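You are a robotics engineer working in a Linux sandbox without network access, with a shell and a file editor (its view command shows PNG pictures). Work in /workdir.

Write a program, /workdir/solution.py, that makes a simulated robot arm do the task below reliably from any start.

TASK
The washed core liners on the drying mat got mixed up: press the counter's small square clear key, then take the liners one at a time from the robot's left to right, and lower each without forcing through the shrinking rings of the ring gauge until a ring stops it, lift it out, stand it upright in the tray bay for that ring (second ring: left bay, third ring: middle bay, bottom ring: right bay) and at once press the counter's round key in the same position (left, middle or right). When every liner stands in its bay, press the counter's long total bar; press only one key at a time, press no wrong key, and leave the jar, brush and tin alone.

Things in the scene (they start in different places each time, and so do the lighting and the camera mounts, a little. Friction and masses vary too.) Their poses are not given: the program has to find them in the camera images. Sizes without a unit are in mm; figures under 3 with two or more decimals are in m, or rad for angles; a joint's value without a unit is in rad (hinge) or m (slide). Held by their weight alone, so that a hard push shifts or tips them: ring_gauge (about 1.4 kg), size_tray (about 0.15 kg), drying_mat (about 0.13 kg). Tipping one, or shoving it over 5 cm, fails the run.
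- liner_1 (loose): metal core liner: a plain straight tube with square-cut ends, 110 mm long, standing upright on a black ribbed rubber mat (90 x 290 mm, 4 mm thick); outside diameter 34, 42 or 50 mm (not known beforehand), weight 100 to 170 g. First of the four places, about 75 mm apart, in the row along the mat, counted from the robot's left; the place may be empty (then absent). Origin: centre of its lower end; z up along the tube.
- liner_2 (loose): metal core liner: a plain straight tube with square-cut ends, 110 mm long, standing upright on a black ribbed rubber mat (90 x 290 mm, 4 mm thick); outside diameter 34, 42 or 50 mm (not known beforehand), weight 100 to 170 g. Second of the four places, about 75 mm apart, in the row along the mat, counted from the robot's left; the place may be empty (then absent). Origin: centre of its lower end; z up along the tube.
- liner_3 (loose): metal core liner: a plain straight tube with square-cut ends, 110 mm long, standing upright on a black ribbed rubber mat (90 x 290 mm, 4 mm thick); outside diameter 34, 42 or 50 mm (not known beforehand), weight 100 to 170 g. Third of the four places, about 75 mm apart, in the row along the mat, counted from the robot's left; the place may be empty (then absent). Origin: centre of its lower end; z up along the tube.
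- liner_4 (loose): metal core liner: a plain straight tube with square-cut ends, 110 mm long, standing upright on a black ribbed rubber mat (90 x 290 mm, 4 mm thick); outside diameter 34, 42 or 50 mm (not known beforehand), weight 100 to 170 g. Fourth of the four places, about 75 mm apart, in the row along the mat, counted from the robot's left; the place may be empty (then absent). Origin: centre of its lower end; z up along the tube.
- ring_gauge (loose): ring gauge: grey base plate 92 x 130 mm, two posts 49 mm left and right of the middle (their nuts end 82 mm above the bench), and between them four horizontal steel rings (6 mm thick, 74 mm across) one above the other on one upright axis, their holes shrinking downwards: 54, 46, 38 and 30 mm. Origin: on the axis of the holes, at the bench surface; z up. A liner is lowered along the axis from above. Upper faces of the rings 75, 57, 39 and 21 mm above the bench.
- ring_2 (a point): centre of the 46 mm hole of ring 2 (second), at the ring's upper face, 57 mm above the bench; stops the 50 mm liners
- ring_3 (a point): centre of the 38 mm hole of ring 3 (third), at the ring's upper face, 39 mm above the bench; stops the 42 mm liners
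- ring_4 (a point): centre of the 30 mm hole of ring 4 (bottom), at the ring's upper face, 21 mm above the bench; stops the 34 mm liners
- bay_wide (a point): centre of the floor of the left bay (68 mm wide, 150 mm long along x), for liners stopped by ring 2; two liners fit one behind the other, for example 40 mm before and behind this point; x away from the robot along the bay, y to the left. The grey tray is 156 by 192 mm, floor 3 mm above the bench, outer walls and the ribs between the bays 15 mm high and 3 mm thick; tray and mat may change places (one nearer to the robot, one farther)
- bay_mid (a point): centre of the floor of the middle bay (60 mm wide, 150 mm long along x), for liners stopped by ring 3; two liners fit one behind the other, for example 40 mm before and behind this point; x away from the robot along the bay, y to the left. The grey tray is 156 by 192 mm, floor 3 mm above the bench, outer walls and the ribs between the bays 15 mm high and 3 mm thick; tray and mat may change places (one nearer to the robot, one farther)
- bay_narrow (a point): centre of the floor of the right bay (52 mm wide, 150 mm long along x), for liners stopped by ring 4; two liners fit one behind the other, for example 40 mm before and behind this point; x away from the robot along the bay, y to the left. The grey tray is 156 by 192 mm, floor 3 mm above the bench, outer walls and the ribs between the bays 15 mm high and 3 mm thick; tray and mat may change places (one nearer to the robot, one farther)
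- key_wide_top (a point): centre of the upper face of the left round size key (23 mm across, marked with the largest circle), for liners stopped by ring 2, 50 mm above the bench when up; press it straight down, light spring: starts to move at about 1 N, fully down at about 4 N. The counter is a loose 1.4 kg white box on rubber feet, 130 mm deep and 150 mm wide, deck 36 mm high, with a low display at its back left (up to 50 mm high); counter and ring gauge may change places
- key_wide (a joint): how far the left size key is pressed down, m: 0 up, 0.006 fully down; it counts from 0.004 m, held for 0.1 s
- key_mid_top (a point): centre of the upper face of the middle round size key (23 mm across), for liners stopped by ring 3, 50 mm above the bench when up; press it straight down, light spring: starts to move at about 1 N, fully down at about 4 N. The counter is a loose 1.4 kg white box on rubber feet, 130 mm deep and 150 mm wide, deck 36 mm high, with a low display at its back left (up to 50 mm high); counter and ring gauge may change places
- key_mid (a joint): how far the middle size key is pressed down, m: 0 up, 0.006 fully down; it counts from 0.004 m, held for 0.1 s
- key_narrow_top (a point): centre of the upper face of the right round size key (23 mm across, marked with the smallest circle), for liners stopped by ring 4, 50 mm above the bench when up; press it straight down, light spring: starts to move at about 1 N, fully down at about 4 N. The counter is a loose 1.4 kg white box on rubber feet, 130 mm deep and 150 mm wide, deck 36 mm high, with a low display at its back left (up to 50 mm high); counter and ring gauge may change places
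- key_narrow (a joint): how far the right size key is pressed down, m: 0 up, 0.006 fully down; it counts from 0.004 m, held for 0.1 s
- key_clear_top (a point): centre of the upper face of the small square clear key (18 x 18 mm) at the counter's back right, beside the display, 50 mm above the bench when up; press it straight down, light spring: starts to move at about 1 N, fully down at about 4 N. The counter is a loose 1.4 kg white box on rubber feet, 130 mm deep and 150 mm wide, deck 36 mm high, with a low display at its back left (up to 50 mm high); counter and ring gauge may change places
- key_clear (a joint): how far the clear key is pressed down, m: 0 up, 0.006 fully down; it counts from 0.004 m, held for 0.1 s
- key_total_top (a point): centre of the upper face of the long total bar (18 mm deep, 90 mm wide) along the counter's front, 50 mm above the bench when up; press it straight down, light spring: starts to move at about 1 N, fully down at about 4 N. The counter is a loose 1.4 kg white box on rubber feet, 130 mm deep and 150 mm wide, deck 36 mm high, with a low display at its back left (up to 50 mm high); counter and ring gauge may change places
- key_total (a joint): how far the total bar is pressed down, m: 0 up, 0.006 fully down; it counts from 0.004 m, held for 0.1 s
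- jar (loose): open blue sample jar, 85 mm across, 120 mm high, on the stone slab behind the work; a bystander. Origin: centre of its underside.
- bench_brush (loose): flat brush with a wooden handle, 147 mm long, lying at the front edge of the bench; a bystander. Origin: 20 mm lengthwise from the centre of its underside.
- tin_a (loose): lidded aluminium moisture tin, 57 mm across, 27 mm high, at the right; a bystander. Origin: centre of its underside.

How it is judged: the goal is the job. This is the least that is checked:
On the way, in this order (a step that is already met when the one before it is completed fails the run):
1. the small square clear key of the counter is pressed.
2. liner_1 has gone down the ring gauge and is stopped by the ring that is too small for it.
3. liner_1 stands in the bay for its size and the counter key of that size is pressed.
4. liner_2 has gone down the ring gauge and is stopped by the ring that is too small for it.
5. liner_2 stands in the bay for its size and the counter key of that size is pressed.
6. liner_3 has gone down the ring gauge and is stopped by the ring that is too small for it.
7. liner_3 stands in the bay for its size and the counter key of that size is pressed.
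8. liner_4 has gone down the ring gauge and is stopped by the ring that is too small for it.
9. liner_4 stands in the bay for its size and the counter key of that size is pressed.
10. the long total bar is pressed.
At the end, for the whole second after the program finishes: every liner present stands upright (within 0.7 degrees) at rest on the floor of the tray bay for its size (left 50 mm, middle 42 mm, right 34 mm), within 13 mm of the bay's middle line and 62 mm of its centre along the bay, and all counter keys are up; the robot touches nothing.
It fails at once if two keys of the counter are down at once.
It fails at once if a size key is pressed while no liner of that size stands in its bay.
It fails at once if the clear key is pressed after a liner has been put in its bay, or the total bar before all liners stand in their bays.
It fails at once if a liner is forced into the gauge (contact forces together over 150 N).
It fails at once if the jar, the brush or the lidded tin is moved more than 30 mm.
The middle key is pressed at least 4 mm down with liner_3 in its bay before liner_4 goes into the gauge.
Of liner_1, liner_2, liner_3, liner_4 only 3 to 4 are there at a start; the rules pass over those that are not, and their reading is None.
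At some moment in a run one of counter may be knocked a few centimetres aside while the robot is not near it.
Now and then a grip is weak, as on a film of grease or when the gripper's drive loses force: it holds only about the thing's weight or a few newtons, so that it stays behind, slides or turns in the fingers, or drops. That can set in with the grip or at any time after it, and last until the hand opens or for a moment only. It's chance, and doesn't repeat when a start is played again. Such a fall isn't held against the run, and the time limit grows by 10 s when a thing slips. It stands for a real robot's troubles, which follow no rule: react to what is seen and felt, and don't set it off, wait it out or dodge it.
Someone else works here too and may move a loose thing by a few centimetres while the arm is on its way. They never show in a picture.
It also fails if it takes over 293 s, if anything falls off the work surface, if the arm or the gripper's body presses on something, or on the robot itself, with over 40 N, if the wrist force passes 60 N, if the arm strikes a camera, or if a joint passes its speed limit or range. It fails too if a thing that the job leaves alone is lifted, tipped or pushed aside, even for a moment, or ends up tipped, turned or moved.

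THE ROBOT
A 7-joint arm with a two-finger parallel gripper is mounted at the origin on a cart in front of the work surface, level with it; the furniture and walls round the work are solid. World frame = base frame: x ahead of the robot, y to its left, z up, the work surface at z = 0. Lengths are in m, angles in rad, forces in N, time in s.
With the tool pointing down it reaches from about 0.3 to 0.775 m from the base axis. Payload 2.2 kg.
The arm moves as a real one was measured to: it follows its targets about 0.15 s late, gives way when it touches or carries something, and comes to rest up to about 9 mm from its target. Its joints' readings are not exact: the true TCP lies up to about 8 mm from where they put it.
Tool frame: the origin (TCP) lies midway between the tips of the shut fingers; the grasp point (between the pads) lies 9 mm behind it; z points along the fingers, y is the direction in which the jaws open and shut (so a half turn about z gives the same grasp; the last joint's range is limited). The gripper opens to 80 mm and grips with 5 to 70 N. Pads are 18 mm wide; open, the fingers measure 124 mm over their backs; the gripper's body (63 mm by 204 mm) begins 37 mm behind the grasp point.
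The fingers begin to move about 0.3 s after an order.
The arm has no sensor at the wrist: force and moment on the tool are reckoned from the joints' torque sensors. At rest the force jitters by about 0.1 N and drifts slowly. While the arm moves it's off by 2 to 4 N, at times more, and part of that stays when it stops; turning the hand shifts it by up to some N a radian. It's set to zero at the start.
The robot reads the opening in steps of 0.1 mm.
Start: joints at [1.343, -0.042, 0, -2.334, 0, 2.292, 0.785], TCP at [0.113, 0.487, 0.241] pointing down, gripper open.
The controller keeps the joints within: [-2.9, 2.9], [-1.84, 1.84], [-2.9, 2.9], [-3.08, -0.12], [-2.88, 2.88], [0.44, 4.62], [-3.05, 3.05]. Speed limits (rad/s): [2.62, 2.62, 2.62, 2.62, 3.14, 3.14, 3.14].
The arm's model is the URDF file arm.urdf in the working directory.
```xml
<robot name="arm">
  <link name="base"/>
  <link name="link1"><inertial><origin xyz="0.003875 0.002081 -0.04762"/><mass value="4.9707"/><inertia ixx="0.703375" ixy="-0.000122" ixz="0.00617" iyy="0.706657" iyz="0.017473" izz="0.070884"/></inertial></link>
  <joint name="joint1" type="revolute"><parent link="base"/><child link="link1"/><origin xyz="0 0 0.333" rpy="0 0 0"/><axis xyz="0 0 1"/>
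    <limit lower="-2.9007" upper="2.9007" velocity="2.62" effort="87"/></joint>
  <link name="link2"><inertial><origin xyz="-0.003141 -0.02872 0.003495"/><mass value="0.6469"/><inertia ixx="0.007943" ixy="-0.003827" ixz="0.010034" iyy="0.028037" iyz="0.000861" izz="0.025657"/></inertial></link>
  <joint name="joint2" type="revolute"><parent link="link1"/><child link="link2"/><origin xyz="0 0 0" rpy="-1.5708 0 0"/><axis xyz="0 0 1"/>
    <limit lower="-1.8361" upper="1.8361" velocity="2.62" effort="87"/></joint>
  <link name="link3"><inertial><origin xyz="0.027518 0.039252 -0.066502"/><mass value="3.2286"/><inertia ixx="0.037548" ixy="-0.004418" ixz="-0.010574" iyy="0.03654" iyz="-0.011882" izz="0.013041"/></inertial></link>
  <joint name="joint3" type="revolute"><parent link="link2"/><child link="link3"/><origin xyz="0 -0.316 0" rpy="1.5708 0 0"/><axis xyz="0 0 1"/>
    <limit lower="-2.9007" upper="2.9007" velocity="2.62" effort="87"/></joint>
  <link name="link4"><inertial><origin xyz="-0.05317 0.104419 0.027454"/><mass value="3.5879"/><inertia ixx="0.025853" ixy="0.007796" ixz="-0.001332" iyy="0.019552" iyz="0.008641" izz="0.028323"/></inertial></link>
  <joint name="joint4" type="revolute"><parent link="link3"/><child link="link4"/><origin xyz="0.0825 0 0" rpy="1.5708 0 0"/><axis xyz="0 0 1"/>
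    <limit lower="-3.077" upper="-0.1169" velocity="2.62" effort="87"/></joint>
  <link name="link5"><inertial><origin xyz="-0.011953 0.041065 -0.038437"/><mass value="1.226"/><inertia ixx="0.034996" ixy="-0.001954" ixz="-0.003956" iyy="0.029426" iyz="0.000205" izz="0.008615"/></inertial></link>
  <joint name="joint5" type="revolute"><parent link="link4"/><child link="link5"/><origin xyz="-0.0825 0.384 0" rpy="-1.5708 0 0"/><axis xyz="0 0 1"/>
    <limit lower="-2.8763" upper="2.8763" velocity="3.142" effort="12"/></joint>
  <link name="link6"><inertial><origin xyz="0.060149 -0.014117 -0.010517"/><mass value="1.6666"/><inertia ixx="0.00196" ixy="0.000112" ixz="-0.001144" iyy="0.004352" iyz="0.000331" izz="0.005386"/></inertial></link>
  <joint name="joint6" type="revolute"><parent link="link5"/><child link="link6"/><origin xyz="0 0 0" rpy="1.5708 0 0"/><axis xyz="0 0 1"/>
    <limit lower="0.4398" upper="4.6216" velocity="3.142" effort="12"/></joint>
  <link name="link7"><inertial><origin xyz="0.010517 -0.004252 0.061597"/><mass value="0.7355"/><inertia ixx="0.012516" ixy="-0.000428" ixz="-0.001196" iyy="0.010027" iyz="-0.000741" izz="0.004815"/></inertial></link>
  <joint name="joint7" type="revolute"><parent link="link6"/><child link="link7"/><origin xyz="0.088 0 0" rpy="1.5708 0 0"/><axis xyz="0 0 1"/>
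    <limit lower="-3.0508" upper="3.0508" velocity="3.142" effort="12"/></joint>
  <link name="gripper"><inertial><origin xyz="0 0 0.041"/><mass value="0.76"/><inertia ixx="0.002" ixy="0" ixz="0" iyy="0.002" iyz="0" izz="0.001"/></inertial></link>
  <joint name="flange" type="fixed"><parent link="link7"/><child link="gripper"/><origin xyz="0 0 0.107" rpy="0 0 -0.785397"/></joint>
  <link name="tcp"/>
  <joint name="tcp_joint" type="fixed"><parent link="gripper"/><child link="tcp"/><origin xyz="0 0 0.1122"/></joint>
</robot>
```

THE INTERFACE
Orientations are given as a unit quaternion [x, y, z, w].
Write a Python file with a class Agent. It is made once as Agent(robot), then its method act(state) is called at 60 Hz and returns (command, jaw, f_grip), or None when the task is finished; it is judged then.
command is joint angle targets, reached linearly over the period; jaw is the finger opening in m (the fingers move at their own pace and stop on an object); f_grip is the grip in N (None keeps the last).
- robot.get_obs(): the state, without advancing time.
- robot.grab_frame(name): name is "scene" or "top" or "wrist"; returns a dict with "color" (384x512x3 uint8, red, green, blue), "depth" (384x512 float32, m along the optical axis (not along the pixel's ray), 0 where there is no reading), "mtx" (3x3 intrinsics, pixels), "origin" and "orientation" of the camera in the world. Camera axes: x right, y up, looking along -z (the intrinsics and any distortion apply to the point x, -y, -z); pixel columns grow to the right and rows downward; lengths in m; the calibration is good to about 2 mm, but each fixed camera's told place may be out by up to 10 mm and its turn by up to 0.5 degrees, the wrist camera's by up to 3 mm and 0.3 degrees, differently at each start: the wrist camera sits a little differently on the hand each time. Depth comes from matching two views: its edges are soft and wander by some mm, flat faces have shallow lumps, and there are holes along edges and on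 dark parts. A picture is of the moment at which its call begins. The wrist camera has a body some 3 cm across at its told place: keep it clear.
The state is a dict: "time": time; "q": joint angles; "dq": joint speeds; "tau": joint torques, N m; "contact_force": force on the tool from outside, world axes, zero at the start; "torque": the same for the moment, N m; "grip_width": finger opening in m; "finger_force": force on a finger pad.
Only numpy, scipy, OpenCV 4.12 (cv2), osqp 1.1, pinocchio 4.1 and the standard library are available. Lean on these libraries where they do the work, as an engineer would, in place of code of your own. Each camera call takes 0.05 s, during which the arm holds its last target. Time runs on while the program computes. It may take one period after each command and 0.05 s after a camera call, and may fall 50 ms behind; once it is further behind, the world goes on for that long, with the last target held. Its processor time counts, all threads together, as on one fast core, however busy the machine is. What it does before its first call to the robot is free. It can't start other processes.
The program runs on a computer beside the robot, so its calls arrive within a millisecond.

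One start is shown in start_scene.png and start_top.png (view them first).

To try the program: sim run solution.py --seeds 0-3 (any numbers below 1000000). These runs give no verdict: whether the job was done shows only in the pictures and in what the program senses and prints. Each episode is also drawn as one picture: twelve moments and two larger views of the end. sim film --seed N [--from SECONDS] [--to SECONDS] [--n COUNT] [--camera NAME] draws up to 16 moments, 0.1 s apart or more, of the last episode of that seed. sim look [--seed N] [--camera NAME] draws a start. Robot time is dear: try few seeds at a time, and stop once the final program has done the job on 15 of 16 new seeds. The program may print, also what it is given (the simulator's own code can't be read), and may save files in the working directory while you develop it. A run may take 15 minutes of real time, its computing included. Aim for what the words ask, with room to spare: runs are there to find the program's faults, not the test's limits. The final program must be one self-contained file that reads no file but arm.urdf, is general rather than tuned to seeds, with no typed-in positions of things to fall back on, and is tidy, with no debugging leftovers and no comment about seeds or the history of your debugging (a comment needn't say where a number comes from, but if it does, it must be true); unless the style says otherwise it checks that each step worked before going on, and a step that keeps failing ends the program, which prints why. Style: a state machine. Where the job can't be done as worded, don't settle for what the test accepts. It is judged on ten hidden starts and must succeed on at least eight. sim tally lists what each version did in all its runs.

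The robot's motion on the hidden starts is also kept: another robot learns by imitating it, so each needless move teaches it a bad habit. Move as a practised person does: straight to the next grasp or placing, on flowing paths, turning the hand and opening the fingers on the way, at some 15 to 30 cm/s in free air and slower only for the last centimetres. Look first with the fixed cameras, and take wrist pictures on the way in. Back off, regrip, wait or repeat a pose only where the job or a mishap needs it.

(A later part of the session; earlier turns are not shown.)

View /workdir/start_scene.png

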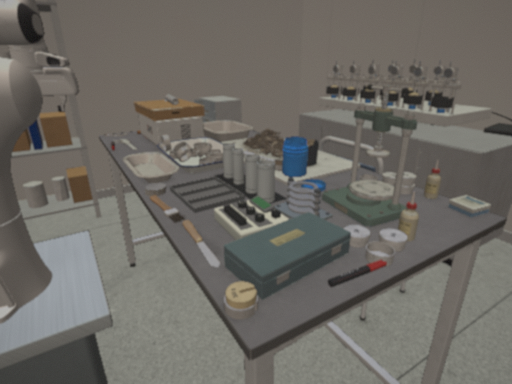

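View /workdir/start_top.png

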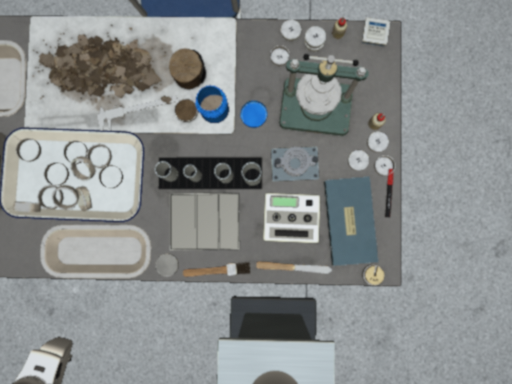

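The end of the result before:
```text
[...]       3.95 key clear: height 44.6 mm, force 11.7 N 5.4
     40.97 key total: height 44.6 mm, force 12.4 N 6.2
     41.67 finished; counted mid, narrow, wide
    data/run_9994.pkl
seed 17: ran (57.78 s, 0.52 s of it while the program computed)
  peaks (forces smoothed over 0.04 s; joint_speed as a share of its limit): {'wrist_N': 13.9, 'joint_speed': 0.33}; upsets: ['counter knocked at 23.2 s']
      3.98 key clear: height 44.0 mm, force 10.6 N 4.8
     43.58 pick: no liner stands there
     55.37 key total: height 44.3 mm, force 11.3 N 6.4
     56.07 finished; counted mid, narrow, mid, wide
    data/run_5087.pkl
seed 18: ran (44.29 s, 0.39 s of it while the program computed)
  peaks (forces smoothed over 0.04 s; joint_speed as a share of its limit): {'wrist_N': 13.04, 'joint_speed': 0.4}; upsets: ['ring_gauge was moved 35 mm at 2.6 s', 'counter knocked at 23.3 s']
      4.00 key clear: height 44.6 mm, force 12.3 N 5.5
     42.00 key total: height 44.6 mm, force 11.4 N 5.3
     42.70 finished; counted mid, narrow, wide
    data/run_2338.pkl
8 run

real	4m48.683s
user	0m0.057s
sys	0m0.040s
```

```bash
cd /workdir; python dev/show.py 5878 19.3 21 2 | cut -c1-170; python dev/show.py 5087 39.5 45 0 | cut -c1-220; python dev/show.py 5087 40.5 43.7 0 >/dev/null; cp data/a.png data/c.png; python - <<'E'
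import cv2,numpy as np,glob
f=lambda k:cv2.imread(sorted(glob.glob(f'pics/film_*_{k}.png'))[-1])[780:1030,700:1080]
cv2.imwrite('data/b.png',np.vstack([np.hstack([f(k) for k in r]) for r in (range(11,15),range(15,19))]))
E
sim film --seed 14 --from 19.5 --to 21.6 --n 16 --camera wrist
```

View /workdir/data/b.png

View /workdir/data/c.png

```text
19.30 [481.6 236.6  82.6] ref[481.7 236.5  82.7] yaw-0.87 e[ 1.3 -0.  -1.3  1.  -0.5 -2.3 -1.9] F[-0.3  0.9 -0.1] w33.3 ff40 
19.33 ## grip 33.3 mm, 40.0 N
19.33 [481.6 236.6  82.6] ref[481.7 236.5  82.7] yaw-0.87 e[ 1.2 -0.  -1.3  1.  -0.5 -2.3 -1.9] F[-0.5  0.9 -0.1] w33.3 ff40 
19.37 [481.6 236.6  82.6] ref[481.7 236.5  82.9] yaw-0.87 e[ 1.2 -0.  -1.3  1.  -0.5 -2.3 -1.9] F[-0.4  1.   0. ] w33.3 ff40 
19.40 [481.6 236.6  82.5] ref[481.7 236.5  83.4] yaw-0.87 e[ 1.2 -0.1 -1.3  1.  -0.5 -2.3 -1.9] F[-0.5  1.   0. ] w33.3 ff40 
19.43 [481.6 236.6  82.6] ref[481.7 236.5  84.3] yaw-0.87 e[ 1.2 -0.2 -1.3  1.  -0.5 -2.4 -1.9] F[-0.4  1.  -0.1] w33.3 ff40 
19.47 [481.6 236.6  82.6] ref[481.7 236.5  85.8] yaw-0.87 e[ 1.2 -0.8 -1.3  0.9 -0.5 -3.  -1.9] F[-0.2  1.2 -1.9] w33.3 ff40 
19.50 [481.5 236.6  82.8] ref[481.7 236.5  88. ] yaw-0.87 e[ 1.2 -1.9 -1.3  0.7 -0.5 -3.4 -1.9] F[ 0.3  1.3 -2.3] w33.3 ff40 
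19.53 [481.3 236.5  83.3] ref[481.7 236.5  90.8] yaw-0.87 e[ 1.2 -3.3 -1.3  0.4 -0.5 -3.5 -1.9] F[-0.  1. -3.] w33.3 ff40 
19.55 ## gauge
19.57 [481.2 236.4  84.5] ref[481.7 236.4  94.2] yaw-0.87 e[ 1.2 -4.8 -1.3 -0.  -0.5 -3.6 -1.9] F[-0.3  0.6 -3.5] w33.3 ff40 
19.60 [481.2 236.4  86.5] ref[481.8 236.2  98.4] yaw-0.87 e[ 1.3 -6.1 -1.3 -0.5 -0.5 -3.7 -1.9] F[-1.1  2.2 -5.4] w33.3 ff40 
19.63 [481.3 236.5  89.4] ref[482.1 235.7 103.3] yaw-0.87 e[ 1.2 -7.1 -1.3 -1.1 -0.5 -3.8 -1.9] F[-1.5  1.4 -4.2] w33.3 ff40 
19.67 [481.5 236.6  93.1] ref[482.6 234.8 108.7] yaw-0.87 e[ 0.9 -7.7 -1.3 -1.8 -0.5 -3.8 -2.2] F[-1.3  2.1 -3.5] w33.3 ff40 
19.70 [481.8 236.6  97.7] ref[483.4 233.3 114.7] yaw-0.87 e[ 0.2 -7.9 -1.1 -2.3 -0.5 -3.7 -2.4] F[-0.7  2.3 -4. ] w33.3 ff40 
19.73 [482.2 236.4 103.1] ref[484.5 231.4 121. ] yaw-0.87 e[-1.1 -7.6 -0.7 -2.6 -0.5 -3.5 -2.4] F[ 0.5  1.2 -4. ] w33.3 ff40 
19.77 [482.7 235.7 109.2] ref[485.8 228.9 127.7] yaw-0.87 e[-2.3 -6.9 -0.4 -2.7 -0.5 -3.1 -2.4] F[-0.6  0.8 -3.2] w33.3 ff40 
19.80 [483.5 234.3 115.8] ref[487.4 226.  134.8] yaw-0.87 e[-3.3 -5.8 -0.1 -2.3 -0.4 -2.7 -2.4] F[-1.6  2.5 -3.7] w33.4 ff22 
19.82 ## gauge: the grip is fading
19.82 ## put_back
19.83 [484.6 232.3 122.9] ref[487.4 226.  134.8] yaw-0.87 e[-13.1 -26.    0.2   0.7  -0.4 -26.5 -11.4] F[-1.6  2.3 -4.2] w33.6 ff13 
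19.87 [485.9 229.5 130.3] ref[487.4 226.  134.7] yaw-0.87 e[ -7.7 -10.    0.5   0.2  -0.5 -10.2  -5.6] F[-0.8  2.4 -4.6] w33.7 ff11 
19.90 [487.4 226.3 137.6] ref[487.4 226.  134.5] yaw-0.87 e[-1.3  5.7  0.7 -0.8 -0.5  6.8  1.1] F[-0.7  0.9  0. ] w33.0 ff70 
19.93 [489.1 223.4 143.8] ref[487.4 226.1 134.1] yaw-0.87 e[ 4.5 19.   1.1 -1.1 -0.4 17.3  5.6] F[-0.6  0.8  0.4] w33.0 ff70 
19.97 [490.2 221.6 147.8] ref[487.3 226.2 133.6] yaw-0.87 e[ 8.6 27.7  1.1 -0.8 -0.5 23.2  8.2] F[-0.6 -1.   0.6] w33.0 ff70 
20.00 ## regrip
20.00 [490.5 220.9 149.1] ref[487.3 226.3 148.1] yaw-0.87 e[10.6  2.8  1.1  3.  -0.5 -7.4  9.1] F[-0.1 -0.4  1.9] w33.0 ff70 Y
20.03 [489.7 220.9 147.8] ref[487.3 226.3 148.1] yaw-0.87 e[10.   1.3  1.   4.3 -0.5 -8.2  9.1] F[-0.1  1.2  0.4] w33.3 ff40 Y
20.07 [488.2 221.6 144.6] ref[487.3 226.3 148.1] yaw-0.87 e[  7.6  -3.8   1.    6.6  -0.5 -12.8   8.4] F[-0.2  1.5  0.4] w33.3 ff40 Y
20.10 [486.8 222.7 141.3] ref[487.3 226.3 148.1] yaw-0.87 e[  4.6  -9.8   1.    7.6  -0.5 -16.3   7.5] F[-2.2  0.9 -4.9] w33.3 ff40 Y
20.13 [485.6 223.8 139.5] ref[487.3 226.3 148.1] yaw-0.87 e[  1.9 -13.4   1.    7.4  -0.5 -16.3   7.5] F[-1.   1.6 -4.8] w33.3 ff40 Y
20.17 [485.2 224.7 139.2] ref[487.3 226.3 148.1] yaw-0.87 e[  0.1 -14.    1.    7.2  -0.5 -16.3   7.5] F[-1.7  1.3 -3. ] w33.3 ff40 Y
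20.20 [485.6 225.4 140. ] ref[487.3 226.3 148.1] yaw-0.87 e[ -0.9 -13.4   1.    6.1  -0.5 -16.3   7.5] F[-1.1  1.4 -2.6] w33.3 ff40 Y
20.23 [486.4 226.  141.1] ref[487.3 226.3 148.1] yaw-0.87 e[ -1.2 -12.6   1.    4.3  -0.5 -16.3   7.5] F[-0.4  1.9 -2.4] w33.3 ff40 Y
20.27 [487.4 226.4 142.3] ref[487.3 226.3 148.1] yaw-0.87 e[ -1.2 -11.6   1.    2.6  -0.5 -16.3   7.5] F[-0.9  1.8 -1.9] w33.3 ff40 Y
20.30 [488.1 226.7 143.3] ref[487.3 226.3 148.1] yaw-0.87 e[ -1.2 -10.6   1.    1.2  -0.5 -16.3   7.5] F[-1.6  1.4 -2. ] w33.3 ff40 Y
20.33 [488.6 227.  144.1] ref[487.3 226.3 148.1] yaw-0.87 e[ -1.2  -9.7   1.    0.4  -0.5 -16.3   7.5] F[-1.5  0.5 -0.9] w34.5 ff0 Y
20.37 [489.  227.1 144.8] ref[487.3 226.3 148.1] yaw-0.87 e[ -1.2  -8.8   1.    0.   -0.5 -16.3   7.5] F[-1.6  0.7 -0.9] w36.8 ff0 Y
20.40 [489.2 227.2 145.3] ref[487.3 226.3 148.1] yaw-0.87 e[ -1.2  -8.    1.   -0.1  -0.5 -16.3   7.5] F[-1.7  1.1 -0.4] w39.4 ff0 Y
20.43 [489.3 227.3 145.6] ref[487.3 226.3 148. ] yaw-0.87 e[ -1.2  -7.3   1.   -0.1  -0.5 -16.3   7.5] F[-1.7  0.4 -0.7] w42.6 ff0 
20.47 [489.4 227.3 145.8] ref[487.3 226.3 147.8] yaw-0.87 e[ -1.2  -6.9   1.   -0.1  -0.5 -16.3   7.5] F[-2.   0.8 -0.8] w45.3 ff0 
20.50 [489.4 227.4 146. ] ref[487.3 226.3 147.4] yaw-0.87 e[ -1.2  -6.7   1.   -0.1  -0.5 -16.2   7.5] F[-1.6  0.6 -0.8] w46.6 ff0 
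20.53 [489.2 227.2 146. ] ref[487.3 226.3 146.7] yaw-0.87 e[ -1.2  -6.1   1.   -0.2  -0.5 -14.5   7.3] F[-1.8  1.3 -0.9] w47.2 ff0 
20.57 [488.6 227.  146.1] ref[487.3 226.3 145.5] yaw-0.87 e[ -1.2  -4.8   1.   -0.2  -0.5 -10.6   6.4] F[-1.1  1.5 -0.4] w47.7 ff0 
20.60 [488.  226.7 146.1] ref[487.3 226.3 144. ] yaw-0.87 e[-1.2 -3.1  1.  -0.4 -0.5 -5.8  5.3] F[-0.7  1.1 -0.7] w47.8 ff0 
20.63 [487.6 226.5 145.9] ref[487.3 226.3 142. ] yaw-0.87 e[-1.2 -1.1  1.  -0.6 -0.5 -1.6  4.3] F[-1.3  1.2 -0.8] w47.8 ff0 
20.67 [487.4 226.4 145.4] ref[487.3 226.3 139.6] yaw-0.87 e[-1.2  1.   1.  -0.6 -0.5  1.6  3.4] F[-0.7  1.7 -0.1] w48.0 ff0 
20.70 [487.1 226.3 144.6] ref[487.3 226.3 136.8] yaw-0.87 e[-1.2  3.2  1.  -0.8 -0.5  5.5  2.8] F[-0.4  3.5  0.4] w48.0 ff0 
20.73 [486.9 226.2 143.2] ref[487.3 226.3 133.8] yaw-0.87 e[-1.2  5.1  1.  -0.9 -0.5  8.5  2.4] F[-0.2  2.3  0.3] w48.0 ff0 
20.77 [486.8 226.1 141.2] ref[487.3 226.3 130.5] yaw-0.87 e[-1.2  6.6  1.  -0.7 -0.5  9.8  2.2] F[-1.5  3.4  0.1] w48.0 ff0 
20.80 [486.7 226.1 138.6] ref[487.3 226.3 127.2] yaw-0.87 e[-1.2  7.5  1.  -0.3 -0.5 10.1  2.2] F[-1.2  2.3 -0.1] w48.0 ff0 
20.83 [486.6 226.1 135.4] ref[487.3 226.3 123.9] yaw-0.87 e[-1.2  7.7  1.   0.3 -0.5  9.5  2.2] F[-1.   2.1  0.5] w48.0 ff0 
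20.87 [486.5 226.  131.7] ref[487.3 226.3 120.6] yaw-0.87 e[-1.2  7.3  1.   0.9 -0.5  8.5  2.2] F[-0.   2.4  0.8] w48.0 ff0 
20.90 [486.4 226.  127.8] ref[487.3 226.3 117.2] yaw-0.87 e[-1.2  6.4  1.1  1.3 -0.5  7.2  2.2] F[-0.3  1.7  1.1] w48.0 ff0 
20.93 [486.4 226.  123.9] ref[487.3 226.3 113.9] yaw-0.87 e[-1.2  5.   1.   1.3 -0.5  6.   2.2] F[-1.2  1.5  0.4] w48.0 ff0 
20.97 [486.5 226.  119.9] ref[487.3 226.3 110.6] yaw-0.87 e[-1.2  3.5  1.1  1.2 -0.5  4.7  2.2] F[ 0.5  1.6 -0.1] w48.0 ff0 
21.00 [486.5 226.  116. ] ref[487.3 226.3 107.2] yaw-0.87 e[-1.2  2.2  1.   1.1 -0.5  3.4  2.2] F[0.6 1.3 0.4] w48.0 ff0 
errors [ 0.  10.8  4.7  4.  20.7 -7.2 -0.   0.6  2.2 -1.8  1.6] cpu [   0.     0.9   63.9 1517.9]
39.88 ## key mid: height 44.1 mm, force 13.0 N 6.0
40.25 ## choose
40.25 ## pick
40.62 PIC68  tcp[475.7 -39.9 106.3] L [515.5 184.6 113.5] [519.4 125.  113.2] [427.7 186.2 113.2] [620.1  80.7 114. ] [616.9  84.8 115. ]
40.98 PIC69  tcp[548.7  24.1 134.8] L [515.5 184.6 113.5] [519.4 125.  113.2] [427.7 186.2 113.2] [620.2  81.8 114.3] [616.9  84.8 115. ]
41.20 PIC70  tcp[592.   63.7 145.1] L [515.5 184.6 113.5] [519.4 125.  113.2] [427.7 186.2 113.2] [620.   82.  114.3] [616.9  84.8 115. ]
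41.42 PIC71  tcp[616.3  85.6 138.7] L [515.5 184.6 113.5] [519.4 125.  113.2] [427.7 186.2 113.2] [620.1  82.1 114.3] [616.9  84.8 115. ]
41.63 PIC72  tcp[618.   85.2 124.4] L [515.5 184.6 113.5] [519.4 125.  113.2] [427.7 186.2 113.2] [620.   82.3 114.5] [616.9  84.8 115. ]
41.85 PIC73  tcp[618.2  85.3 124.3] L [515.5 184.6 113.5] [519.4 125.  113.2] [427.7 186.2 113.2] [620.   82.4 114.5] [616.9  84.8 115. ]
42.07 PIC74  tcp[618.   85.3 124.2] L [515.5 184.6 113.5] [519.4 125.  113.2] [427.7 186.2 113.2] [619.9  82.5 114.5] [616.9  84.8 115. ]
42.28 PIC75  tcp[617.9  85.4 124.3] L [515.5 184.6 113.5] [519.4 125.  113.2] [427.7 186.2 113.2] [619.9  82.5 114.5] [616.9  84.8 115. ]
42.50 PIC76  tcp[617.6  85.4 124.5] L [515.5 184.6 113.5] [519.4 125.  113.2] [427.7 186.2 113.2] [619.9  82.5 114.6] [616.9  84.8 115. ]
42.72 PIC77  tcp[617.5  85.4 124.5] L [515.5 184.6 113.5] [519.4 125.  113.2] [427.7 186.2 113.2] [619.9  82.6 114.5] [616.9  84.8 115. ]
42.93 PIC78  tcp[617.4  85.4 124.5] L [515.5 184.6 113.5] [519.4 125.  113.2] [427.7 186.2 113.2] [619.9  82.6 114.5] [616.9  84.8 115. ]
43.15 PIC79  tcp[617.3  85.3 124.6] L [515.5 184.6 113.5] [519.4 125.  113.2] [427.7 186.2 113.2] [619.9  82.6 114.5] [616.9  84.8 115. ]
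43.37 PIC80  tcp[617.3  85.3 124.6] L [515.5 184.6 113.5] [519.4 125.  113.2] [427.7 186.2 113.2] [619.8  82.6 114.5] [616.9  84.8 115. ]
43.58 ## pick: no liner stands there
43.58 ## choose
43.58 ## pick
43.58 PIC81  tcp[617.2  85.2 124.6] L [515.5 184.6 113.5] [519.4 125.  113.2] [427.7 186.2 113.2] [619.8  82.7 114.5] [616.9  84.8 115. ]
43.80 PIC82  tcp[617.5  84.  124.8] L [515.5 184.6 113.5] [519.4 125.  113.2] [427.7 186.2 113.2] [619.8  82.7 114.5]
44.37 ## grip
errors [ 0.   9.2  3.3 -1.1 20.1 -3.5 -0.   0.9 -3.2 -1.1  1.9] cpu [  0.    0.8  63.7 376.2]
picture: /workdir/pics/part_0_14.png
```

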